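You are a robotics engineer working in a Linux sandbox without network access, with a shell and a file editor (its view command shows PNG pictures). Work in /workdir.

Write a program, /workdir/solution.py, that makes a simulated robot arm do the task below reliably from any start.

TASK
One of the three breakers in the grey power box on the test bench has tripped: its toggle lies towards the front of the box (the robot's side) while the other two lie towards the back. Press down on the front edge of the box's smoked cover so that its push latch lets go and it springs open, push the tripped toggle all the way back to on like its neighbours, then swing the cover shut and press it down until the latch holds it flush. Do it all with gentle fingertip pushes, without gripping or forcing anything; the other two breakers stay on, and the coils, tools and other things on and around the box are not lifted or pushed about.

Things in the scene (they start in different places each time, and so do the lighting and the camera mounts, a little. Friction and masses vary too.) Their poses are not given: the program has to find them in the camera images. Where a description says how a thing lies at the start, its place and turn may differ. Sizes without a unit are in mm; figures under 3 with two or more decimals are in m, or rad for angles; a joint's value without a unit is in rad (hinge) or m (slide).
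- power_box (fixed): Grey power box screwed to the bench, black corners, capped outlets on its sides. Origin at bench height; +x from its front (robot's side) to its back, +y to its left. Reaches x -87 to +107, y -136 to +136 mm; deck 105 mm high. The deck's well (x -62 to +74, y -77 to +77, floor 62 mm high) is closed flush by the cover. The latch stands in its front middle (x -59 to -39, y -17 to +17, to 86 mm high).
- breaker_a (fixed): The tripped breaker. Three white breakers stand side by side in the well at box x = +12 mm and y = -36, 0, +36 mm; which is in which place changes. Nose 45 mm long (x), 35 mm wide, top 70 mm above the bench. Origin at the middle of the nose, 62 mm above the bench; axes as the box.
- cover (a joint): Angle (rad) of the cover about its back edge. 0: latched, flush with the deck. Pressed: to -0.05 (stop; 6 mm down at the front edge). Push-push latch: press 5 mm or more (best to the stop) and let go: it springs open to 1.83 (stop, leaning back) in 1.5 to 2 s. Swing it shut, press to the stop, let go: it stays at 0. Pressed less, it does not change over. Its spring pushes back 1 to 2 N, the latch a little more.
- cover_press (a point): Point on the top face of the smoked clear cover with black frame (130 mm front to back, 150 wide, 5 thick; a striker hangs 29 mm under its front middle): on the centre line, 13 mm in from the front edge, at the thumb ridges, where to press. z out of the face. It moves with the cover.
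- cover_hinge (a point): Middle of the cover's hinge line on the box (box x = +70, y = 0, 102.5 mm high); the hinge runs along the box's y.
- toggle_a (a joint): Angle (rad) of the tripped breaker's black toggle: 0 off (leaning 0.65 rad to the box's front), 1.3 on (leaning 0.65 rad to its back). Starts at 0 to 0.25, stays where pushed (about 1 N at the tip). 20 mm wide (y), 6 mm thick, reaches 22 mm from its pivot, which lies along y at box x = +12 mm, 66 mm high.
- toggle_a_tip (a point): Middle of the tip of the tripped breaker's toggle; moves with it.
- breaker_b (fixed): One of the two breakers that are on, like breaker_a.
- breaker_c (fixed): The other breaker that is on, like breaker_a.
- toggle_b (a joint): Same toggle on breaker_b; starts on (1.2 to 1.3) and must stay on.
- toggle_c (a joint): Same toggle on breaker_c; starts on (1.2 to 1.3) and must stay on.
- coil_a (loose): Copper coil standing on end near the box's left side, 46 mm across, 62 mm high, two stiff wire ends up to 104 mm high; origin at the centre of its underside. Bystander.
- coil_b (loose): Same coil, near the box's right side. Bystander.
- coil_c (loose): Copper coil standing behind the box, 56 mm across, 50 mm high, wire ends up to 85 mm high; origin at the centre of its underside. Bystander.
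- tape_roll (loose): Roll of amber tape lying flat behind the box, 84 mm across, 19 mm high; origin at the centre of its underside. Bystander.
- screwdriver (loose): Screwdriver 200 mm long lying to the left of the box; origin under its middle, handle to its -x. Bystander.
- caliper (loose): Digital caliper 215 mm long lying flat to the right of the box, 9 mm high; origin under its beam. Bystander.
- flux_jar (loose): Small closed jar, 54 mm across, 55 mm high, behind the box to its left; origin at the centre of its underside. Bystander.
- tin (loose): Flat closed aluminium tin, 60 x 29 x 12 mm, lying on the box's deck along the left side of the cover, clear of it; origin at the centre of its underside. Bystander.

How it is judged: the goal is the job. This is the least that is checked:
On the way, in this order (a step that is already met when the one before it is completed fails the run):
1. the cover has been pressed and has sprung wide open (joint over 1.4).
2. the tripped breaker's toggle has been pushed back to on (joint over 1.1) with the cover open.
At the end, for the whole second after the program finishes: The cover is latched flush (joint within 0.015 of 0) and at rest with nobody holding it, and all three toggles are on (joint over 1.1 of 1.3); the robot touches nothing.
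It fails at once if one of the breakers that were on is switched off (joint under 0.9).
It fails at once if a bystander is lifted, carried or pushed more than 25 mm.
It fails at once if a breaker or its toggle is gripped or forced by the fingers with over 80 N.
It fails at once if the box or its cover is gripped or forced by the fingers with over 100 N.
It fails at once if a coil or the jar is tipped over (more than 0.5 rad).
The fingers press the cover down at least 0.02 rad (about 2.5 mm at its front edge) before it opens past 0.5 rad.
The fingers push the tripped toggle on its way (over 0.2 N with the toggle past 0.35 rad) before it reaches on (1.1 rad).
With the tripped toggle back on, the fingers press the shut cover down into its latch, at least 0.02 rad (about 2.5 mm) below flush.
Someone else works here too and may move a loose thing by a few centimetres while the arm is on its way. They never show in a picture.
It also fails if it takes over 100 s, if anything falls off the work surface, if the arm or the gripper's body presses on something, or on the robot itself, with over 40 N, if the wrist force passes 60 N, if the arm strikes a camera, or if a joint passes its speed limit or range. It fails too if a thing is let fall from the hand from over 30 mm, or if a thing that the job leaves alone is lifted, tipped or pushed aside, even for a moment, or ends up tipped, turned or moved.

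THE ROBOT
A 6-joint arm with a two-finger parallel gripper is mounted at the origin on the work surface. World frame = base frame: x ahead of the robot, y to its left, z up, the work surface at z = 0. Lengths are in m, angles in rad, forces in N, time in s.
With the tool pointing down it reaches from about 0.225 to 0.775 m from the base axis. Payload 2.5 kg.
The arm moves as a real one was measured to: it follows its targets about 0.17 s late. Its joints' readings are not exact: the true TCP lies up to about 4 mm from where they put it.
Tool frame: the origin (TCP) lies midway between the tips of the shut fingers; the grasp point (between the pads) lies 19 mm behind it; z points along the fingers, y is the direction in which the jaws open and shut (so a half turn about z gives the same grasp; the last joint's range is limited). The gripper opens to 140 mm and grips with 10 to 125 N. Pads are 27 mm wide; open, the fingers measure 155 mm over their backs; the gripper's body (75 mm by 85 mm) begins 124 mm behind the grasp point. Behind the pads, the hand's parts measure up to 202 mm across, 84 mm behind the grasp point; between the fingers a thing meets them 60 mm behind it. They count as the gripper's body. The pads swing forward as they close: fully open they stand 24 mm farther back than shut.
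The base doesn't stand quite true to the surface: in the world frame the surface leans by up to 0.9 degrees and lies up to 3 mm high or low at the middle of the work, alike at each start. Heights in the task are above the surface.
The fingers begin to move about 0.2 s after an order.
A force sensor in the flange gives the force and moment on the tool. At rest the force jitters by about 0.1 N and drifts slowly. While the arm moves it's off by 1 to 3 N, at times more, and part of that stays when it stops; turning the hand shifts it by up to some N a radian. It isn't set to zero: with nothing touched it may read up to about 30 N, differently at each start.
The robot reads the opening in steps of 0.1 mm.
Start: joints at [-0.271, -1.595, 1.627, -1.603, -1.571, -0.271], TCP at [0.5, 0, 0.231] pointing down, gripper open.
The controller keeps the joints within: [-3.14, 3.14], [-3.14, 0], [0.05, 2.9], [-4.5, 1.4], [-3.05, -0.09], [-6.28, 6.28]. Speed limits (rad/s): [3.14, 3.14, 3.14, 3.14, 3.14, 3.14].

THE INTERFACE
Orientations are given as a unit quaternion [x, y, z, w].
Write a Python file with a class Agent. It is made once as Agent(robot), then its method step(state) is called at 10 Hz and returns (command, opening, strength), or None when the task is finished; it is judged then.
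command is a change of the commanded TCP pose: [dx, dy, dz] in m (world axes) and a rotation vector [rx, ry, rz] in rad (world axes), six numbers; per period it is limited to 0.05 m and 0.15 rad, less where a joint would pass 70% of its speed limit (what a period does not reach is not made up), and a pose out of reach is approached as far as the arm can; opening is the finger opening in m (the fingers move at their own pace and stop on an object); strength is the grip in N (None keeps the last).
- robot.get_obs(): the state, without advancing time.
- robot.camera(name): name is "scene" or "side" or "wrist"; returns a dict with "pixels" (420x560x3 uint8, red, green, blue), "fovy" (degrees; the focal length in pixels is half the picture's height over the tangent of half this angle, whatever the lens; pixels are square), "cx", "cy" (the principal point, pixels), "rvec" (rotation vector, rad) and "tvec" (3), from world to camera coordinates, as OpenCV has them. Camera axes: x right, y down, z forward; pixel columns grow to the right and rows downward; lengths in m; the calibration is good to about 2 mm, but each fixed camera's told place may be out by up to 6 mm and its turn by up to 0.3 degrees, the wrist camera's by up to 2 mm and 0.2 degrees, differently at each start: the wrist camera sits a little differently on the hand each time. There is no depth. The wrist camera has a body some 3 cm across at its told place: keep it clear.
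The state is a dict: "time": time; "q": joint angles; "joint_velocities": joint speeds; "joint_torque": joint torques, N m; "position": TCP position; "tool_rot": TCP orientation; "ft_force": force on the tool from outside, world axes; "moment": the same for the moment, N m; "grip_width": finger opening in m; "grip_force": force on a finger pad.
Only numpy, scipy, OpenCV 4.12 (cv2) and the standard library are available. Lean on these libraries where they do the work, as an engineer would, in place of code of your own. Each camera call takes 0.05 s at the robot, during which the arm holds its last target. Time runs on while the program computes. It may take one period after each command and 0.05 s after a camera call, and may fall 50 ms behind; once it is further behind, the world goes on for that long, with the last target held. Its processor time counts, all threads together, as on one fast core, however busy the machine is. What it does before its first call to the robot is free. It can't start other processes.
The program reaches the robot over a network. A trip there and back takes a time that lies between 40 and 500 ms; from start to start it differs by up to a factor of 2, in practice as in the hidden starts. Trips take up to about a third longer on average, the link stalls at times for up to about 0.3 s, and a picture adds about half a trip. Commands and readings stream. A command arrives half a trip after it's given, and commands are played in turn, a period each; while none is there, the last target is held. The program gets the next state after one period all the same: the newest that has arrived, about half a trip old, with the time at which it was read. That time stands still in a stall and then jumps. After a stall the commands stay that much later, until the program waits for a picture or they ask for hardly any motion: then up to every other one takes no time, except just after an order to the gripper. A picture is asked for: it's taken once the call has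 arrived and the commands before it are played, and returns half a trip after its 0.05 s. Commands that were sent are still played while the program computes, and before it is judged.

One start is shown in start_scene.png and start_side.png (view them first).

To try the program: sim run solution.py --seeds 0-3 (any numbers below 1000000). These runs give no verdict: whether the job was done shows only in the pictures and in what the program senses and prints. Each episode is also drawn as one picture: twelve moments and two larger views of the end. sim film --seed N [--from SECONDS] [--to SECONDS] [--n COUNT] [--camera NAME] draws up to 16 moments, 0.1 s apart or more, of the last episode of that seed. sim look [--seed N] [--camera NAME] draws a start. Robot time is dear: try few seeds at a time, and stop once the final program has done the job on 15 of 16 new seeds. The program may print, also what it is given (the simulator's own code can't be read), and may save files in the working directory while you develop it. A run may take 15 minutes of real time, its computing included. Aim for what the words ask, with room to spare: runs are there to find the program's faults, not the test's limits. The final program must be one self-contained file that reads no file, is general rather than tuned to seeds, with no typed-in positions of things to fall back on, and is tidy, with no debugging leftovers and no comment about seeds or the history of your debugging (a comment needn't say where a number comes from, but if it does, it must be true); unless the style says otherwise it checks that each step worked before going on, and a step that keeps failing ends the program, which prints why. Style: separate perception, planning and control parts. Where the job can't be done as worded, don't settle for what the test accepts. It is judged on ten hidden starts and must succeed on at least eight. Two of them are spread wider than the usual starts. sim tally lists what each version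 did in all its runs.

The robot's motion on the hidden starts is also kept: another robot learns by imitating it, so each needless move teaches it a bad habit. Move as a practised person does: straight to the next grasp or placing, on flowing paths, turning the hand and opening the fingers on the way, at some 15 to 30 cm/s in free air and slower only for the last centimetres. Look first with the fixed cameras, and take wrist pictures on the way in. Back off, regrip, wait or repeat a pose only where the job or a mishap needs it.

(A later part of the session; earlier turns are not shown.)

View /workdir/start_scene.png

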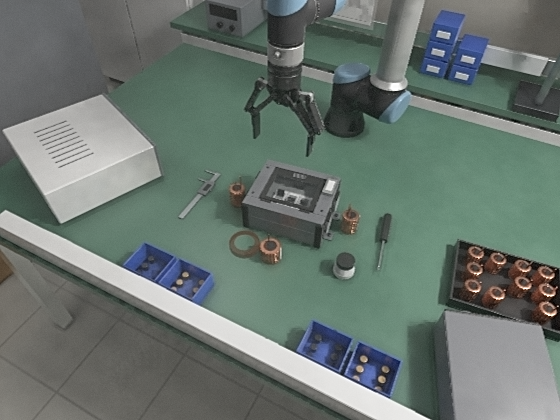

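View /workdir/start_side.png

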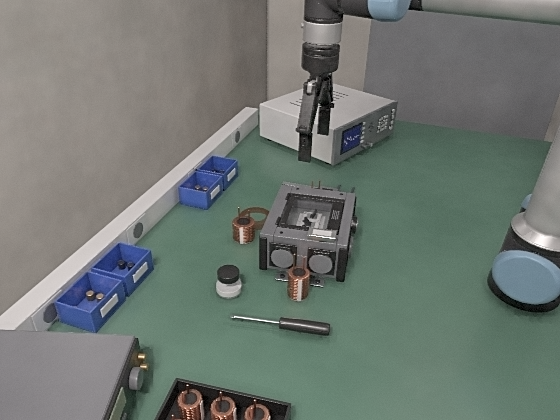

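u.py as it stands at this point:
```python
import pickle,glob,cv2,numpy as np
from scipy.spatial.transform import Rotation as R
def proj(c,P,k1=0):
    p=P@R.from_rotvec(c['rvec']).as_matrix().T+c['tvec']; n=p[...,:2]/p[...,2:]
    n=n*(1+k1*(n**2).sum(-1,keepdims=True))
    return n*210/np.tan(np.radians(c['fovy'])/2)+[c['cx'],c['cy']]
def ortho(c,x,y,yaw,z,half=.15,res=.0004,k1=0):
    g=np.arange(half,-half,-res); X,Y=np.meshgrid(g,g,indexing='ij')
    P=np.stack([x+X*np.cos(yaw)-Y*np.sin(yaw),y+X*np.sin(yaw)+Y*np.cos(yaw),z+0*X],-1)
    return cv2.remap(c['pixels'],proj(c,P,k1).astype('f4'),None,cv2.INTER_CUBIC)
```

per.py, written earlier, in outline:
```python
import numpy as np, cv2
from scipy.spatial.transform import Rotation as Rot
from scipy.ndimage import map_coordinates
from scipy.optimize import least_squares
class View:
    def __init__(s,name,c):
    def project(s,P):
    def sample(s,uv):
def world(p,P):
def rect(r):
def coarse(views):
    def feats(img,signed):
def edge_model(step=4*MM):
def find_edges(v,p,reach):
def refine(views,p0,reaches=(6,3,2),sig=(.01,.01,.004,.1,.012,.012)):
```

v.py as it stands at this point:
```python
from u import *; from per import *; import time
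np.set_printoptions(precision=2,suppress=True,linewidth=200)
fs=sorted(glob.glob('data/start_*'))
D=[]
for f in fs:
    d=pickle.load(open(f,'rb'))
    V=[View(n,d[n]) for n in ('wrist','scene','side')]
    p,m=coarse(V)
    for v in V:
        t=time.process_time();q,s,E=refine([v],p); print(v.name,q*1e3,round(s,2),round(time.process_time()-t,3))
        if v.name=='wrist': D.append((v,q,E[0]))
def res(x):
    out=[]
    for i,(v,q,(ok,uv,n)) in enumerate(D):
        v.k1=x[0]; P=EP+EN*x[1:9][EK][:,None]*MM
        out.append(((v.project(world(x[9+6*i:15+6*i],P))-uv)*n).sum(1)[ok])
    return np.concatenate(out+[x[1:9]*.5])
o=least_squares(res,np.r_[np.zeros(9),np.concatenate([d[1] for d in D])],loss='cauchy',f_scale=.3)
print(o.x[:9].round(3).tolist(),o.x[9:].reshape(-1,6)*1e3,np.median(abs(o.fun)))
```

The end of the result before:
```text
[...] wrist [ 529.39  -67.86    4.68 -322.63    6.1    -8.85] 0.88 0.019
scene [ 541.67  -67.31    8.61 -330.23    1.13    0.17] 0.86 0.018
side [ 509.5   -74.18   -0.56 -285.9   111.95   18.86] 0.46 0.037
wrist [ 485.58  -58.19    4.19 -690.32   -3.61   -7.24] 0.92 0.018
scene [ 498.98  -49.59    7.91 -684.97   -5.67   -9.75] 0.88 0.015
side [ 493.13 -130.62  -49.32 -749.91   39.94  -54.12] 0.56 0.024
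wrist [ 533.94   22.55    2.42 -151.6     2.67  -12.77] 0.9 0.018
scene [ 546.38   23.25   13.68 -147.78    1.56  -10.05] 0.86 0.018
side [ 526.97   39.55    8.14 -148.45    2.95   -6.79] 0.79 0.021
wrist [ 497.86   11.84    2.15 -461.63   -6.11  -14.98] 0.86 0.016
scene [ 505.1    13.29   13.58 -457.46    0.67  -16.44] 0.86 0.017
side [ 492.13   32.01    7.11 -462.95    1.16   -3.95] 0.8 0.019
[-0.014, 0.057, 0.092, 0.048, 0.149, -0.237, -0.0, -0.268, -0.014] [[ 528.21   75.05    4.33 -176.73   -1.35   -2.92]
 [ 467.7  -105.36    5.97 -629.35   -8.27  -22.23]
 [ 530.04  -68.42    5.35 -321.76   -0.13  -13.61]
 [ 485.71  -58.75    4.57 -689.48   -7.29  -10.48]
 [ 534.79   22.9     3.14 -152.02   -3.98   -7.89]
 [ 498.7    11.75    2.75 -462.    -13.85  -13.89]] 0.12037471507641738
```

```bash
cd /workdir; cat per.py > exp.py; cat >> exp.py <<'E'
import pickle,time
class Agent:
    def __init__(s,robot):
        s.r=robot; s.g=None; s.log=[]; s.pics=[]
    def step(s,st):
        s.st=st
        if s.g is None:
            s.pos=np.array(st['position']); s.rot=Rot.from_quat(st['tool_rot']); s.g=s.run(); s.tag=''
        s.log.append((s.tag,st,s.pos.copy()))
        try: p,r=next(s.g)
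        except StopIteration:
            pickle.dump((s.log,s.pics,s.box),open('/workdir/data/exp_%d.pkl'%time.time_ns(),'wb')); return None
        c=np.r_[p-s.pos,(r*s.rot.inv()).as_rotvec()]; s.pos,s.rot=p,r
        return c,0.,20
    def pic(s,n):
        c=s.r.camera(n); s.pics.append((s.tag,n,c,s.r.get_obs())); return View(n,c)
    def go(s,P,T,rot=None):
        p0,r0=s.pos,s.rot; p=world(s.box,np.array(P)*MM); d=((rot or r0)*r0.inv()).as_rotvec(); n=int(T*10)
        for i in range(1,n+1):
            u=i/n; u=u*u*(3-2*u); yield p0+(p-p0)*u,Rot.from_rotvec(d*u)*r0
    def wait(s,n):
        for i in range(n): yield s.pos,s.rot
    def creep(s,d,lim,v,F):
        yield from s.wait(8)
        f0=s.st['ft_force']; d=Rot.from_euler('ZYX',s.box[3:]).apply(d)
        for i in range(int(lim/v*10)):
            if -(s.st['ft_force']-f0)@d>F: break
            yield s.pos+d*v*MM*.1,s.rot
        yield from s.wait(8)
    def run(s):
        V=[s.pic(n) for n in ('scene','side','wrist')]
        p,m=coarse(V); s.box,_,_=refine(V[2:],p); print(s.box)
        def R(t): return Rot.from_euler('ZYX',s.box[3:])*Rot.from_euler('y',-t)*Rot.from_euler('x',np.pi)
        s.tag='hover'; yield from s.go([-40,0,135],1.5,R(.08)); yield from s.wait(5)
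        v=s.pic('wrist'); s.box,_,_=refine([v],s.box); print(s.box)
        yield from s.go([-36,0,112],.6)
        s.tag='press'; yield from s.creep([0,0,-1],20,4,10)
        s.tag='leave'; yield from s.go([-36,0,112],.3); yield from s.go([-90,0,140],.5)
        for i in range(3):
            s.pic('wrist'); yield from s.wait(3)
        s.pic('side'); s.pic('scene'); yield from s.wait(3)
        s.tag='well'; yield from s.go([-25,0,115],.8); yield from s.wait(3); s.pic('wrist')
        s.tag='up';yield from s.go([20,0,260],1.2); yield from s.wait(3);s.pic('wrist');s.pic('side')
        yield from s.go([135,0,260],1.); yield from s.go([135,0,210],.7);yield from s.wait(3);s.pic('side')
        s.tag='swing'
        for th in np.linspace(2.0,.08,40):
            r=112; x=70-r*np.cos(th)+2.5*np.sin(th)+13.5; z=102.5+r*np.sin(th)+2.5*np.cos(th)+1
            yield from s.go([x,0,z],.1)
        yield from s.go([-36,0,112],.3)
        s.tag='press2'; yield from s.creep([0,0,-1],20,4,10)
        s.tag='end'; yield from s.go([-40,0,135],.6); yield from s.wait(5); s.pic('wrist')
E
sim run exp.py --seeds 0-1
cat > v.py <<'E'
from u import *; from per import *
np.set_printoptions(precision=2,suppress=True,linewidth=200)
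for f in sorted(glob.glob('data/exp_*'))[-2:][:1]:
    log,pics,box=pickle.load(open(f,'rb'))
    Rb=Rot.from_euler('ZYX',box[3:]).inv(); f0=log[0][1]['ft_force']
    for tag,st,p in log: print(tag,round(st['time'],2),Rb.apply(p-box[:3])*1e3,Rb.apply(st['position']-box[:3])*1e3,Rb.apply(st['ft_force']-f0),round(st['grip_width']*1e3,1))
    L=[p[2]['pixels'] for p in pics[3:]]; L+=[L[0]*0]*(12-len(L))
    cv2.imwrite('pics/o.png',np.vstack([np.hstack(L[i:i+3]) for i in range(0,12,3)])[:,:,::-1])
E
python3 v.py
```

View /workdir/pics/o.png

```text
seed 0: ran (36.68 s, 0.59 s of it while the program computed)
  peaks (forces smoothed over 0.04 s; joint_speed as a share of its limit): {'wrist_N': 17.0, 'joint_speed': 0.16}
  printed:
    [ 0.46742528 -0.10442979  0.00528054 -0.6309017  -0.00194202 -0.01659654]
    [ 0.46741252 -0.1066611   0.00361385 -0.63108051 -0.0044911  -0.00942175]
seed 1: ran (36.03 s, 0.61 s of it while the program computed)
  peaks (forces smoothed over 0.04 s; joint_speed as a share of its limit): {'wrist_N': 16.65, 'joint_speed': 0.17}
  printed:
    [ 0.52742506  0.07429051  0.00352147 -0.1751844   0.00355277 -0.01107194]
    [ 0.52697309  0.07491973  0.00143981 -0.17581061  0.00357178 -0.01251522]
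seed 0 drawn, picture: /workdir/pics/film_8_0.png
seed 1 drawn, picture: /workdir/pics/film_8_1.png
2 run
 0.0 [-14.27 -81.34 228.71] [-14.27 -81.34 228.71] [0. 0. 0.] 140.0
hover 1.9 [-14.59 -80.32 227.54] [-14.27 -81.34 228.71] [ 0.4   0.08 -0.04] 140.0
hover 2.01 [-15.49 -77.43 224.26] [-14.27 -81.34 228.71] [ 0.35 -0.15 -0.48] 140.0
hover 2.1 [-16.89 -72.97 219.18] [-14.27 -81.34 228.71] [0.07 0.07 0.81] 140.0
hover 2.21 [-18.69 -67.21 212.64] [-14.33 -81.07 228.42] [ 0.27  0.   -0.02] 140.0
hover 2.31 [-20.8  -60.46 204.95] [-14.66 -79.87 227.05] [0.28 0.45 0.18] 132.1
hover 2.4 [-23.13 -52.99 196.45] [-15.3  -77.81 224.67] [0.31 0.07 0.65] 109.3
hover 2.51 [-25.6  -45.09 187.47] [-16.51 -73.78 220.1 ] [-0.62  0.7   0.25] 82.3
hover 2.6 [-28.12 -37.04 178.32] [-17.97 -69.06 214.72] [-0.13  0.31 -0.05] 59.3
hover 2.7 [-30.59 -29.14 169.33] [-19.89 -62.82 207.63] [-0.07 -0.26  0.96] 34.3
hover 2.8 [-32.93 -21.67 160.83] [-22.08 -55.74 199.59] [-0.17  0.08  0.95] 9.4
hover 2.9 [-35.04 -14.92 153.15] [-24.44 -48.13 190.93] [-0.94  0.18  0.12] 0.0
hover 3.0 [-36.84  -9.16 146.61] [-26.91 -40.24 181.95] [-0.99 -0.62  0.3 ] 0.0
hover 3.1 [-38.23  -4.7  141.53] [-29.37 -32.4  173.03] [-0.83 -0.19  0.16] 0.0
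hover 3.21 [-39.13  -1.81 138.24] [-31.95 -24.25 163.76] [ 0.98 -0.29 -0.93] 0.0
hover 3.3 [-39.46  -0.79 137.08] [-33.97 -17.93 156.56] [-1.04 -0.59  0.15] 0.0
hover 3.41 [-39.46  -0.79 137.08] [-36.06 -11.43 149.16] [ 0.18 -0.33  0.84] 0.0
hover 3.5 [-39.46  -0.79 137.08] [-37.49  -7.01 144.13] [-0.32  0.54 -0.75] 0.0
hover 3.6 [-39.46  -0.79 137.08] [-38.62  -3.6  140.25] [-0.12  0.14 -0.74] 0.0
hover 3.7 [-39.46  -0.79 137.08] [-39.19  -1.77 138.19] [-0.61 -0.29 -0.64] 0.0
hover 3.8 [-39.46  -0.79 137.08] [-39.39  -1.09 137.42] [-0.4   0.43 -0.42] 0.0
hover 4.36 [-39.2   -0.73 135.22] [-39.46  -0.79 137.07] [-0.86  0.6  -0.25] 0.0
hover 4.47 [-38.56  -0.58 130.57] [-39.46  -0.79 137.07] [-0.91  0.55 -0.28] 0.0
hover 4.55 [-37.73  -0.39 124.54] [-39.46  -0.79 137.07] [-0.96  0.41 -0.17] 0.0
hover 4.66 [-36.9  -0.2 118.5] [-39.36  -0.77 136.7 ] [-0.75 -0.05 -0.13] 0.0
hover 4.77 [-36.26  -0.06 113.86] [-39.01  -0.7  134.6 ] [-0.82  0.72  0.79] 0.0
hover 4.85 [-36.   0. 112.] [-38.59  -0.6  131.31] [0.03 0.01 1.35] 0.0
press 4.96 [-36.   0. 112.] [-37.81  -0.42 125.65] [-1.06 -0.97  0.37] 0.0
press 5.06 [-36.   0. 112.] [-37.09  -0.25 120.13] [-1.14  0.15  0.87] 0.0
press 5.16 [-36.   0. 112.] [-36.51  -0.12 115.74] [-0.46 -0.11  0.96] 0.0
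press 5.26 [-36.   0. 112.] [-36.25  -0.05 113.24] [-0.81  0.84  0.58] 0.0
press 5.37 [-36.   0. 112.] [-36.09  -0.02 112.34] [-0.58  0.53  1.25] 0.0
press 5.46 [-36.   0. 112.] [-36.03  -0.01 112.11] [-0.6   0.19  0.9 ] 0.0
press 5.56 [-36.   0. 112.] [-36.01  -0.01 112.04] [-0.41  0.18  1.14] 0.0
press 5.67 [-36.   0. 112.] [-36.     0.   112.01] [-1.09  0.01  1.26] 0.0
press 5.77 [-36.    0.  111.6] [-36.   0. 112.] [-1.22  0.28  1.  ] 0.0
press 5.86 [-36.    0.  111.2] [-36.   0. 112.] [-0.65  0.2   0.85] 0.0
press 5.97 [-36.    0.  110.8] [-36.   0. 112.] [-1.13  0.41  1.21] 0.0
press 6.05 [-36.    0.  110.4] [-35.99  -0.   111.96] [-0.69  0.5   1.14] 0.0
press 6.15 [-36.   0. 110.] [-35.99  -0.   111.72] [-0.91  0.27  1.06] 0.0
press 6.27 [-36.    0.  109.6] [-35.99  -0.   111.31] [-1.4   0.32  0.95] 0.0
press 6.37 [-36.    0.  109.2] [-36.    -0.   110.92] [-1.4  -0.16  0.51] 0.0
press 6.46 [-36.    0.  108.8] [-36.    -0.   110.56] [-1.66  0.24  0.9 ] 0.0
press 6.57 [-36.    0.  108.4] [-36.    -0.   110.12] [-0.71  0.58  0.67] 0.0
press 6.65 [-36.   0. 108.] [-35.99  -0.01 109.8 ] [-0.79  0.49  0.8 ] 0.0
press 6.76 [-36.    0.  107.6] [-36.    -0.01 109.36] [-0.8   0.35  1.05] 0.0
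press 6.85 [-36.    0.  107.2] [-36.    -0.01 108.99] [-0.65  0.58  0.84] 0.0
press 6.96 [-36.    0.  106.8] [-36.    -0.   108.56] [-0.66  0.8   0.91] 0.0
press 7.07 [-36.    0.  106.4] [-36.    -0.01 108.13] [-0.09  0.29  0.67] 0.0
press 7.16 [-36.   0. 106.] [-36.    -0.   107.76] [-0.41  0.24  0.25] 0.0
press 7.27 [-36.    0.  105.6] [-36.    -0.01 107.33] [-0.34 -0.16  0.8 ] 0.0
press 7.36 [-36.    0.  105.2] [-36.    -0.   106.96] [-0.88 -0.4   1.16] 0.0
press 7.47 [-36.    0.  104.8] [-36.    -0.   106.53] [-0.68 -0.32  1.24] 0.0
press 7.56 [-36.    0.  104.4] [-36.    -0.   106.17] [-0.81 -0.3   0.88] 0.0
press 7.67 [-36.   0. 104.] [-36.     0.   105.73] [-0.57 -0.36  0.84] 0.0
press 7.75 [-36.    0.  103.6] [-36.   -0.  105.4] [-0.4  -0.58  1.31] 0.0
press 7.87 [-36.    0.  103.2] [-36.    -0.   104.93] [-0.48 -0.08  1.23] 0.0
press 7.96 [-36.    0.  102.8] [-36.    -0.   104.56] [-0.25 -0.46  0.69] 0.0
press 8.07 [-36.    0.  102.4] [-36.    -0.   104.13] [-0.37  0.14  1.08] 0.0
press 8.16 [-36.   0. 102.] [-36.    -0.   103.76] [0.08 0.34 1.04] 0.0
press 8.26 [-36.    0.  101.6] [-36.    -0.   103.36] [-0.43 -0.25  1.09] 0.0
press 8.37 [-36.    0.  101.2] [-35.99  -0.01 102.93] [-0.77 -0.43  1.56] 0.0
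press 8.46 [-36.    0.  100.8] [-36.    -0.   102.56] [-0.74 -0.2   1.19] 0.0
press 8.55 [-36.    0.  100.4] [-35.99  -0.   102.2 ] [-0.7   0.13  1.87] 0.0
press 8.66 [-36.   0. 100.] [-35.98  -0.   101.8 ] [-1.27 -0.26  1.75] 0.0
press 8.77 [-36.    0.   99.6] [-35.99  -0.   101.37] [-0.72 -0.23  1.96] 0.0
press 8.87 [-36.    0.   99.2] [-35.99   0.   100.97] [-1.5  -0.13  2.22] 0.0
press 8.97 [-36.    0.   98.8] [-35.99   0.   100.57] [-1.23 -0.14  1.87] 0.0
press 9.06 [-36.    0.   98.4] [-36.   -0.  100.2] [-1.25 -0.11  1.6 ] 0.0
press 9.15 [-36.   0.  98.] [-35.99   0.    99.83] [-0.73 -0.17  1.96] 0.0
press 9.26 [-36.    0.   97.6] [-35.99   0.    99.4 ] [-1.16 -0.03  2.24] 0.0
press 9.37 [-36.    0.   97.2] [-35.99   0.    99.  ] [-1.26 -0.19  2.81] 0.0
press 9.46 [-36.    0.   96.8] [-35.98   0.    98.65] [-1.32 -0.21  2.01] 0.0
press 9.57 [-36.    0.   96.4] [-35.98   0.    98.22] [-1.18 -0.31  2.77] 0.0
press 9.66 [-36.   0.  96.] [-35.98   0.    97.85] [-1.75 -0.37  3.08] 0.0
press 9.77 [-36.    0.   95.6] [-35.97   0.    97.42] [-1.17  0.02  3.19] 0.0
press 9.85 [-36.    0.   95.2] [-35.96  -0.    97.09] [-1.84 -0.13  2.96] 0.0
press 9.97 [-36.    0.   94.8] [-35.96  -0.    96.63] [-1.71 -0.35  2.31] 0.0
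press 10.07 [-36.    0.   94.4] [-35.95  -0.    96.24] [-1.35  0.01  2.28] 0.0
press 10.17 [-36.   0.  94.] [-35.93   0.    95.84] [-1.3  -0.21  3.54] 0.0
press 10.26 [-36.    0.   93.6] [-35.92   0.    95.52] [-1.55 -0.1   4.03] 0.0
press 10.36 [-36.    0.   93.2] [-35.9    0.01  95.19] [-2.34 -0.35  5.46] 0.0
press 10.45 [-36.    0.   92.8] [-35.88   0.01  94.89] [-2.69 -0.09  7.11] 0.0
press 10.56 [-36.    0.   92.4] [-35.85   0.01  94.54] [-3.34 -0.35  8.11] 0.0
press 10.66 [-36.   0.  92.] [-35.84   0.01  94.21] [-4.04 -0.19  9.93] 0.0
press 10.75 [-36.   0.  92.] [-35.81   0.03  93.92] [-4.31 -0.3  10.96] 0.0
press 10.86 [-36.   0.  92.] [-35.8    0.03  93.55] [-4.76 -0.28 12.34] 0.0
press 10.97 [-36.   0.  92.] [-35.78   0.03  93.19] [-5.65 -0.49 13.67] 0.0
press 11.06 [-36.   0.  92.] [-35.76   0.03  92.95] [-6.24 -0.54 14.67] 0.0
press 11.17 [-36.   0.  92.] [-35.75   0.03  92.84] [-6.06 -0.9  15.24] 0.0
press 11.26 [-36.   0.  92.] [-35.75   0.03  92.81] [-6.52 -0.57 15.48] 0.0
press 11.36 [-36.   0.  92.] [-35.75   0.03  92.81] [-6.61 -0.67 15.73] 0.0
press 11.46 [-36.   0.  92.] [-35.75   0.03  92.8 ] [-6.8  -0.58 15.55] 0.0
leave 11.55 [-36.     0.    97.19] [-35.75   0.03  92.8 ] [-6.41 -0.47 15.42] 0.0
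leave 11.67 [-36.     0.   106.81] [-35.75   0.03  92.8 ] [-6.54 -0.92 15.01] 0.0
leave 11.74 [-36.   0. 112.] [-35.75   0.03  92.8 ] [-6.38 -0.65 15.5 ] 0.0
leave 11.86 [-41.62   0.   114.91] [-35.84   0.03  93.43] [-4.78 -0.75 11.3 ] 0.0
leave 11.97 [-55.01   0.   121.86] [-36.05   0.04  97.27] [ 0.43 -0.58 -0.02] 0.0
leave 12.06 [-70.99   0.   130.14] [-35.98   0.03 103.34] [-0.81  0.14  1.  ] 0.0
leave 12.17 [-84.38   0.   137.09] [-36.79  -0.   109.62] [ 0.58  0.28 -0.1 ] 0.0
leave 12.26 [-90.   0. 140.] [-41.44  -0.04 113.75] [ 0.29  0.57 -0.06] 0.0
leave 12.82 [-90.   0. 140.] [-89.21   0.03 139.75] [-0.37  0.11  0.06] 0.0
leave 12.92 [-90.   0. 140.] [-89.74   0.01 139.94] [-0.47  0.02  0.3 ] 0.0
leave 13.02 [-90.   0. 140.] [-89.92   0.   139.98] [-0.03 -0.33 -0.03] 0.0
leave 13.57 [-90.   0. 140.] [-90.   0. 140.] [-0.4  -0.03  0.09] 0.0
leave 13.67 [-90.   0. 140.] [-90.   0. 140.] [ 0.08 -0.04  0.23] 0.0
leave 13.78 [-90.   0. 140.] [-90.  -0. 140.] [-0.16  0.25 -0.13] 0.0
leave 14.32 [-90.   0. 140.] [-90.   0. 140.] [-0.38 -0.35 -0.13] 0.0
leave 14.43 [-90.   0. 140.] [-90.  -0. 140.] [ 0.17 -0.09 -0.18] 0.0
leave 14.53 [-90.   0. 140.] [-90.  -0. 140.] [-0.43 -0.   -0.1 ] 0.0
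leave 15.5 [-90.   0. 140.] [-90.   0. 140.] [-0.1  -0.23 -0.22] 0.0
leave 15.6 [-90.   0. 140.] [-90.  -0. 140.] [-0.13 -0.26 -0.05] 0.0
leave 15.71 [-90.   0. 140.] [-90.   0. 140.] [-0.6   0.07 -0.11] 0.0
well 15.8 [-87.21  -0.   138.93] [-90.   0. 140.] [ 0.03 -0.04 -0.2 ] 0.0
well 15.9 [-79.84   0.   136.09] [-90.   0. 140.] [ 0.01 -0.04  0.19] 0.0
well 16.01 [-69.43   0.   132.09] [-90.   0. 140.] [-0.28 -0.2   0.03] 0.0
well 16.11 [-57.5   0.  127.5] [-89.34  -0.03 139.8 ] [-0.69 -1.05  0.22] 0.0
well 16.2 [-45.57  -0.   122.91] [-86.78   0.03 138.85] [-2.07 -0.12  0.56] 0.0
well 16.31 [-35.16  -0.   118.91] [-80.07   0.05 136.37] [-1.24  0.7   0.32] 0.0
well 16.41 [-27.79  -0.   116.07] [-70.84   0.05 132.87] [-1.03 -0.11  0.65] 0.0
well 16.5 [-25.  -0. 115.] [-61.26   0.03 129.16] [-1.37 -0.18  0.12] 0.0
well 16.61 [-25.  -0. 115.] [-49.36   0.03 124.57] [-0.86 -0.02  0.23] 0.0
well 16.7 [-25.  -0. 115.] [-39.99   0.01 120.88] [-1.08 -0.23  0.23] 0.0
well 16.81 [-25.  -0. 115.] [-31.58  -0.03 117.51] [-1.08  0.02  0.1 ] 0.0
up 17.36 [-24.11  -0.   117.85] [-25.01  -0.   115.  ] [-0.94  0.08  0.86] 0.0
up 17.47 [-21.67  -0.   125.74] [-25.01  -0.   115.  ] [-1.28  0.1   0.44] 0.0
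up 17.56 [-17.97  -0.   137.66] [-25.  -0. 115.] [-1.42 -0.12  0.47] 0.0
up 17.66 [-13.33  -0.   152.59] [-24.91  -0.01 115.47] [-1.64 -0.07 -0.24] 0.0
up 17.77 [ -8.07  -0.   169.54] [-23.97  -0.01 118.58] [-1.63  0.23 -0.31] 0.0
up 17.86 [ -2.5  -0.  187.5] [-22.16  -0.   124.32] [ 0.18  0.64 -0.04] 0.0
up 17.97 [  3.07  -0.   205.46] [-18.66   0.01 135.24] [-0.42  0.49 -1.  ] 0.0
up 18.06 [  8.33  -0.   222.41] [-14.72   0.02 147.57] [ 0.07  0.6  -0.56] 0.0
up 18.15 [ 12.97  -0.   237.34] [-10.14   0.03 161.94] [-0.44  0.26 -0.46] 0.0
up 18.26 [ 16.67  -0.   249.26] [ -4.28   0.04 180.5 ] [0.46 0.4  0.01] 0.0
up 18.36 [ 19.11  -0.   257.15] [  1.22   0.04 198.1 ] [-0.65  0.09  0.02] 0.0
up 18.46 [ 20.  -0. 260.] [  6.5    0.03 215.07] [-0.82 -0.71  0.14] 0.0
up 18.56 [ 20.  -0. 260.] [ 11.23   0.03 230.5 ] [-0.89 -0.74 -0.21] 0.0
up 18.65 [ 20.  -0. 260.] [ 14.84   0.02 242.35] [-0.24  0.15  0.12] 0.0
up 18.76 [ 20.  -0. 260.] [ 17.88   0.   252.43] [-0.08 -0.39  0.46] 0.0
up 19.77 [ 23.22   0.   260.  ] [ 20.  -0. 260.] [-0.26 -0.86 -0.56] 0.0
up 19.88 [ 31.96  -0.   260.  ] [ 20.  -0. 260.] [-0.11 -0.63 -0.09] 0.0
up 19.98 [ 44.84   0.   260.  ] [ 20.  -0. 260.] [-0.47 -0.64 -0.06] 0.0
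up 20.08 [ 60.48   0.   260.  ] [ 20.85   0.01 260.04] [-1.39 -0.84 -0.14] 0.0
up 20.18 [ 77.5   0.  260. ] [ 24.6    0.04 260.09] [-1.47 -0.46  0.33] 0.0
up 20.27 [ 94.52   0.   260.  ] [ 31.72   0.06 260.23] [-1.27  0.74  0.26] 0.0
up 20.38 [110.16  -0.   260.  ] [ 43.27   0.06 260.32] [-0.97 -0.16  0.3 ] 0.0
up 20.48 [123.04   0.   260.  ] [ 57.74   0.06 260.36] [-0.66 -0.34 -0.28] 0.0
up 20.57 [131.78  -0.   260.  ] [ 73.21   0.04 260.34] [-1.39 -0.97 -0.13] 0.0
up 20.67 [135.   0. 260.] [ 87.89   0.04 260.34] [-1.12 -0.23  0.33] 0.0
up 20.77 [135.     0.   257.23] [104.59   0.01 260.26] [-0.83  0.36  0.11] 0.0
up 20.88 [135.     0.   250.09] [118.69  -0.01 260.11] [-1.23 -1.09 -0.37] 0.0
up 20.98 [135.     0.   240.32] [127.22  -0.04 259.96] [0.17 0.01 0.43] 0.0
up 21.08 [135.     0.   229.68] [132.59  -0.04 259.38] [-0.59 -0.67  0.35] 0.0
up 21.18 [135.     0.   219.91] [134.24  -0.03 256.89] [0.26 0.02 0.07] 0.0
up 21.27 [135.     0.   212.77] [134.88  -0.   251.15] [-0.69  0.89  0.71] 0.0
up 21.38 [135.   0. 210.] [135.07   0.01 242.7 ] [-0.77 -1.    0.69] 0.0
up 21.48 [135.   0. 210.] [135.11   0.01 232.94] [-0.66  0.28  0.82] 0.0
up 21.57 [135.   0. 210.] [135.06   0.   223.52] [-0.91 -0.4   0.6 ] 0.0
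up 21.68 [135.   0. 210.] [134.97  -0.   215.7 ] [-0.31 -0.06  0.88] 0.0
swing 22.24 [132.38  -0.   204.3 ] [135.    -0.   210.01] [-0.6  -0.04  0.71] 0.0
swing 22.33 [127.36  -0.   206.58] [135.  -0. 210.] [-0.79  0.04  0.8 ] 0.0
swing 22.43 [122.24   0.   208.62] [135.  -0. 210.] [-0.61 -0.19  0.61] 0.0
swing 22.53 [117.02  -0.   210.4 ] [134.49   0.   208.79] [-0.6   0.31  1.28] 0.0
swing 22.64 [111.71  -0.   211.92] [131.96   0.   206.28] [-0.58 -0.35  0.64] 0.0
swing 22.73 [106.35  -0.   213.17] [128.37  -0.02 206.61] [ 0.31 -0.6  -0.2 ] 0.0
swing 22.84 [100.92   0.   214.17] [123.27  -0.01 208.27] [0.17 0.48 0.65] 0.0
swing 22.93 [ 95.45   0.   214.89] [118.66  -0.   209.83] [1.17 0.79 0.12] 0.0
swing 23.03 [ 89.96   0.   215.34] [113.64  -0.01 211.33] [ 0.17  0.44 -0.46] 0.0
swing 23.13 [ 84.45  -0.   215.52] [108.48  -0.01 212.61] [ 0.44 -0.28 -0.87] 0.0
swing 23.23 [ 78.93   0.   215.43] [103.14  -0.02 213.68] [ 1.33 -0.12 -0.34] 0.0
swing 23.32 [ 73.43   0.   215.07] [ 98.18  -0.02 214.45] [-0.15 -0.39 -0.61] 0.0
swing 23.44 [ 67.95  -0.   214.44] [ 91.79  -0.02 215.11] [ 0.87  0.1  -0.91] 0.0
swing 23.53 [ 62.51   0.   213.54] [ 86.75  -0.02 215.37] [ 0.89  0.13 -0.8 ] 0.0
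swing 23.63 [ 57.12  -0.   212.38] [ 81.25  -0.02 215.39] [ 0.43 -0.49 -0.68] 0.0
swing 23.74 [ 51.79   0.   210.95] [ 75.3   -0.03 215.11] [ 0.66 -0.64 -0.67] 0.0
swing 23.83 [ 46.54  -0.   209.26] [ 70.28  -0.03 214.62] [ 1.8  -0.9  -0.08] 0.0
swing 23.93 [ 41.39  -0.   207.31] [ 64.84  -0.04 213.84] [ 1.23 -0.08 -0.76] 0.0
swing 24.02 [ 36.33  -0.   205.11] [ 60.34  -0.04 212.99] [ 0.62  0.39 -0.77] 0.0
swing 24.14 [ 31.38   0.   202.67] [ 53.66  -0.05 211.36] [0.18 0.31 0.04] 0.0
swing 24.23 [ 26.57  -0.   199.98] [ 48.83  -0.05 209.9 ] [ 0.64 -0.09  0.27] 0.0
swing 24.33 [ 21.89   0.   197.06] [ 43.65  -0.06 208.07] [ 1.13 -0.91  0.32] 0.0
swing 24.43 [ 17.36  -0.   193.92] [ 38.56  -0.06 206.  ] [ 0.35 -0.59  0.22] 0.0
swing 24.54 [ 12.99  -0.   190.55] [ 33.17  -0.06 203.46] [ 1.4  -0.61  0.09] 0.0
swing 24.63 [  8.79  -0.   186.98] [ 28.72  -0.06 201.1 ] [ 0.72 -0.24  0.65] 0.0
swing 24.73 [  4.77  -0.   183.2 ] [ 23.99  -0.06 198.3 ] [0.62 0.   1.31] 0.0
swing 24.83 [  0.95  -0.   179.23] [ 19.39  -0.05 195.27] [ 0.   -0.31  1.18] 0.0
swing 24.94 [ -2.68   0.   175.08] [ 14.59  -0.04 191.71] [0.42 0.24 1.  ] 0.0
swing 25.04 [ -6.1   -0.   170.75] [ 10.34  -0.03 188.2 ] [ 0.12 -0.39  1.89] -0.0
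swing 25.13 [ -9.3    0.   166.26] [  6.59  -0.02 184.8 ] [0.15 0.6  2.01] -0.0
swing 25.24 [-12.28  -0.   161.62] [  2.37  -0.01 180.57] [-0.19 -0.15  2.04] -0.0
swing 25.34 [-15.02  -0.   156.83] [ -1.32  -0.01 176.47] [-0.37  0.02  1.52] -0.0
swing 25.44 [-17.52  -0.   151.92] [ -4.81  -0.01 172.2 ] [-0.48 -0.28  2.09] -0.0
swing 25.54 [-19.78  -0.   146.89] [ -8.08   0.   167.76] [-0.26 -0.48  0.75] -0.0
swing 25.63 [-21.79  -0.   141.75] [-10.88   0.   163.55] [-0.34 -0.77  1.79] -0.0
swing 25.73 [-23.55  -0.   136.53] [-13.72   0.   158.83] [ 0.27 -0.55  1.86] -0.0
swing 25.82 [-25.04   0.   131.22] [-15.91   0.01 154.78] [-1.32  0.35  1.73] -0.0
swing 25.93 [-26.28  -0.   125.84] [-18.69   0.01 148.97] [-0.41  0.44  2.2 ] -0.0
swing 26.04 [-27.24  -0.   120.41] [-20.97   0.01 143.45] [-0.27 -0.64  1.91] -0.0
swing 26.13 [-27.94  -0.   114.94] [-22.67   0.01 138.68] [-1.87 -0.46  1.05] -0.0
swing 26.24 [-30.03   0.   114.18] [-24.4    0.01 132.97] [-0.07  0.13  1.35] -0.0
swing 26.33 [-33.91   0.   112.76] [-25.63   0.02 128.06] [-0.25  0.35  1.72] -0.0
swing 26.44 [-36.   0. 112.] [-26.79   0.02 122.19] [-1.32 -0.18  1.61] -0.0
press2 26.54 [-36.   0. 112.] [-27.87   0.   117.56] [ 0.75 -0.3   0.46] -0.0
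press2 26.63 [-36.   0. 112.] [-29.54  -0.02 115.29] [ 0.48 -0.02  1.38] -0.0
press2 26.74 [-36.   0. 112.] [-32.56  -0.02 113.55] [ 0.63 -0.69  1.19] -0.0
press2 26.84 [-36.   0. 112.] [-34.61   0.   112.67] [-0.07 -0.3   1.25] -0.0
press2 26.93 [-36.   0. 112.] [-35.43  -0.   112.31] [ 0.56 -0.26  1.08] -0.0
press2 27.03 [-36.   0. 112.] [-35.73   0.   112.18] [0.43 0.2  0.89] -0.0
press2 27.13 [-36.   0. 112.] [-35.82  -0.   112.13] [ 0.84 -0.2   0.85] -0.0
press2 27.23 [-36.   0. 112.] [-35.84  -0.   112.13] [ 1.13 -0.49  0.81] -0.0
press2 27.33 [-36.    0.  111.6] [-35.84  -0.   112.12] [ 0.7  -0.42  0.8 ] -0.0
press2 27.43 [-36.    0.  111.2] [-35.85  -0.   112.12] [ 0.86 -0.11  0.81] -0.0
press2 27.54 [-36.    0.  110.8] [-35.85  -0.   112.12] [1.21 0.09 0.71] -0.0
press2 27.63 [-36.    0.  110.4] [-35.85  -0.   112.07] [ 0.59 -0.05  0.9 ] -0.0
press2 27.74 [-36.   0. 110.] [-35.86  -0.01 111.78] [ 0.35 -0.32  1.52] -0.0
press2 27.83 [-36.    0.  109.6] [-35.87  -0.   111.45] [0.59 0.12 1.09] -0.0
press2 27.93 [-36.    0.  109.2] [-35.89  -0.01 111.05] [0.3  0.39 0.98] -0.0
press2 28.04 [-36.    0.  108.8] [-35.91  -0.01 110.61] [0.19 0.16 1.1 ] -0.0
press2 28.13 [-36.    0.  108.4] [-35.93  -0.01 110.24] [0.33 0.05 1.19] -0.0
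press2 28.23 [-36.   0. 108.] [-35.95  -0.02 109.82] [ 0.32 -0.    0.82] -0.0
press2 28.33 [-36.    0.  107.6] [-35.96  -0.01 109.42] [ 0.48 -0.49  0.81] -0.0
press2 28.44 [-36.    0.  107.2] [-35.98  -0.02 108.97] [ 0.24 -0.5   1.23] -0.0
press2 28.54 [-36.    0.  106.8] [-36.    -0.02 108.56] [-0.41 -1.06  1.22] -0.0
press2 28.63 [-36.    0.  106.4] [-36.01  -0.02 108.19] [-0.64 -0.39  1.08] -0.0
press2 28.73 [-36.   0. 106.] [-36.02  -0.02 107.79] [-0.92 -0.33  0.91] -0.0
press2 28.83 [-36.    0.  105.6] [-36.03  -0.02 107.39] [-0.9  -0.25  1.11] -0.0
press2 28.93 [-36.    0.  105.2] [-36.03  -0.03 106.99] [-0.75 -0.13  1.27] -0.0
press2 29.04 [-36.    0.  104.8] [-36.04  -0.02 106.56] [-0.93 -0.01  1.34] -0.0
press2 29.13 [-36.    0.  104.4] [-36.04  -0.02 106.19] [-0.89  0.21  1.29] -0.0
press2 29.22 [-36.   0. 104.] [-36.05  -0.02 105.85] [-1.13  0.22  1.34] -0.0
press2 29.34 [-36.    0.  103.6] [-36.05  -0.02 105.35] [-1.62 -0.2   1.18] -0.0
press2 29.43 [-36.    0.  103.2] [-36.05  -0.01 104.98] [-1.18  0.29  1.3 ] -0.0
press2 29.53 [-36.    0.  102.8] [-36.06  -0.01 104.58] [-0.79  0.2   1.59] -0.0
press2 29.64 [-36.    0.  102.4] [-36.05  -0.01 104.15] [-1.31  0.08  1.57] -0.0
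press2 29.74 [-36.   0. 102.] [-36.06  -0.01 103.74] [-1.53 -0.06  1.5 ] -0.0
press2 29.83 [-36.    0.  101.6] [-36.06  -0.01 103.38] [-1.67 -0.08  1.51] -0.0
press2 29.93 [-36.    0.  101.2] [-36.05  -0.01 102.98] [-1.42 -0.3   1.35] -0.0
press2 30.03 [-36.    0.  100.8] [-36.06  -0.01 102.58] [-1.64 -0.11  1.47] -0.0
press2 30.13 [-36.    0.  100.4] [-36.06  -0.01 102.18] [-1.68 -0.22  1.33] -0.0
press2 30.23 [-36.   0. 100.] [-36.05  -0.   101.78] [-1.65  0.28  1.49] -0.0
press2 30.33 [-36.    0.   99.6] [-36.06  -0.01 101.37] [-2.01 -0.07  1.49] -0.0
press2 30.43 [-36.    0.   99.2] [-36.05  -0.01 100.97] [-0.98  0.18  1.36] -0.0
press2 30.54 [-36.    0.   98.8] [-36.05  -0.01 100.54] [-1.01  0.47  1.4 ] -0.0
press2 30.63 [-36.    0.   98.4] [-36.05  -0.01 100.17] [-0.73  0.18  1.26] -0.0
press2 30.73 [-36.   0.  98.] [-36.05  -0.    99.77] [-1.39  0.73  1.16] -0.0
press2 30.83 [-36.    0.   97.6] [-36.05  -0.01  99.37] [-0.88  0.3   1.44] -0.0
press2 30.94 [-36.    0.   97.2] [-36.05  -0.01  98.94] [-1.14  0.5   0.75] -0.0
press2 31.03 [-36.    0.   96.8] [-36.04  -0.01  98.57] [-1.04  0.05  1.2 ] -0.0
press2 31.13 [-36.    0.   96.4] [-36.04  -0.01  98.17] [-1.13  0.38  1.47] -0.0
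press2 31.23 [-36.   0.  96.] [-36.03  -0.01  97.8 ] [-1.74 -0.02  1.86] -0.0
press2 31.33 [-36.    0.   95.6] [-36.02  -0.01  97.42] [-1.49 -0.05  1.43] -0.0
press2 31.43 [-36.    0.   95.2] [-36.02  -0.01  97.02] [-1.38 -0.44  2.3 ] -0.0
press2 31.54 [-36.    0.   94.8] [-36.01  -0.01  96.59] [-1.19 -0.34  1.98] -0.0
press2 31.63 [-36.    0.   94.4] [-36.    -0.01  96.22] [-1.6  -0.1   2.45] -0.0
press2 31.73 [-36.   0.  94.] [-35.99  -0.01  95.83] [-2.16 -0.36  2.63] -0.0
press2 31.82 [-36.    0.   93.6] [-35.97  -0.    95.51] [-2.53 -0.39  3.49] -0.0
press2 31.93 [-36.    0.   93.2] [-35.95  -0.    95.15] [-2.8  -0.17  4.78] 0.0
press2 32.03 [-36.    0.   92.8] [-35.93   0.    94.81] [-3.6  -0.33  6.11] 0.0
press2 32.13 [-36.    0.   92.4] [-35.91   0.01  94.48] [-4.04 -0.52  7.54] 0.0
press2 32.24 [-36.   0.  92.] [-35.88   0.01  94.13] [-4.66 -0.94  9.18] 0.0
press2 32.34 [-36.   0.  92.] [-35.87   0.01  93.8 ] [-5.44 -0.41 10.43] 0.0
press2 32.43 [-36.   0.  92.] [-35.85   0.02  93.51] [-6.44 -0.34 11.97] 0.0
press2 32.54 [-36.   0.  92.] [-35.83   0.02  93.15] [-7.04 -0.55 14.  ] 0.0
press2 32.64 [-36.   0.  92.] [-35.81   0.03  92.91] [-7.66 -0.6  15.06] 0.0
press2 32.74 [-36.   0.  92.] [-35.81   0.03  92.81] [-8.02 -1.23 15.62] 0.0
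press2 32.83 [-36.   0.  92.] [-35.8    0.02  92.79] [-8.49 -0.9  15.6 ] 0.0
press2 32.93 [-36.   0.  92.] [-35.81   0.03  92.78] [-8.33 -1.12 16.05] 0.0
press2 33.03 [-36.   0.  92.] [-35.8    0.03  92.78] [-8.1  -1.25 15.68] 0.0
end 33.13 [-36.3    0.    95.19] [-35.8    0.02  92.78] [-8.1  -1.26 15.85] 0.0
end 33.23 [-37.04   0.   103.15] [-35.8    0.02  92.78] [-8.58 -1.23 16.09] 0.0
end 33.34 [-38.    0.  113.5] [-35.8    0.03  92.78] [-8.5  -0.95 16.21] 0.0
end 33.44 [-38.96   0.   123.85] [-35.9    0.03  93.26] [-6.19 -0.48 11.84] 0.0
end 33.54 [-39.7    0.   131.81] [-36.18   0.05  95.9 ] [-1.06  0.59  0.71] 0.0
end 33.63 [-40.   0. 135.] [-36.85  -0.   101.28] [-0.11 -0.78  0.19] 0.0
end 33.73 [-40.   0. 135.] [-37.58  -0.   109.17] [-0.58  0.23 -0.17] 0.0
end 33.84 [-40.   0. 135.] [-38.49   0.01 120.28] [-0.88  0.7   0.23] 0.0
end 33.93 [-40.   0. 135.] [-39.1    0.02 127.61] [-0.72 -0.51  0.92] 0.0
end 34.03 [-40.   0. 135.] [-39.56   0.02 132.4 ] [ 0.16 -0.35 -0.53] 0.0
end 34.13 [-40.   0. 135.] [-39.82   0.01 134.21] [-0.28 -0.19 -0.09] 0.0
```

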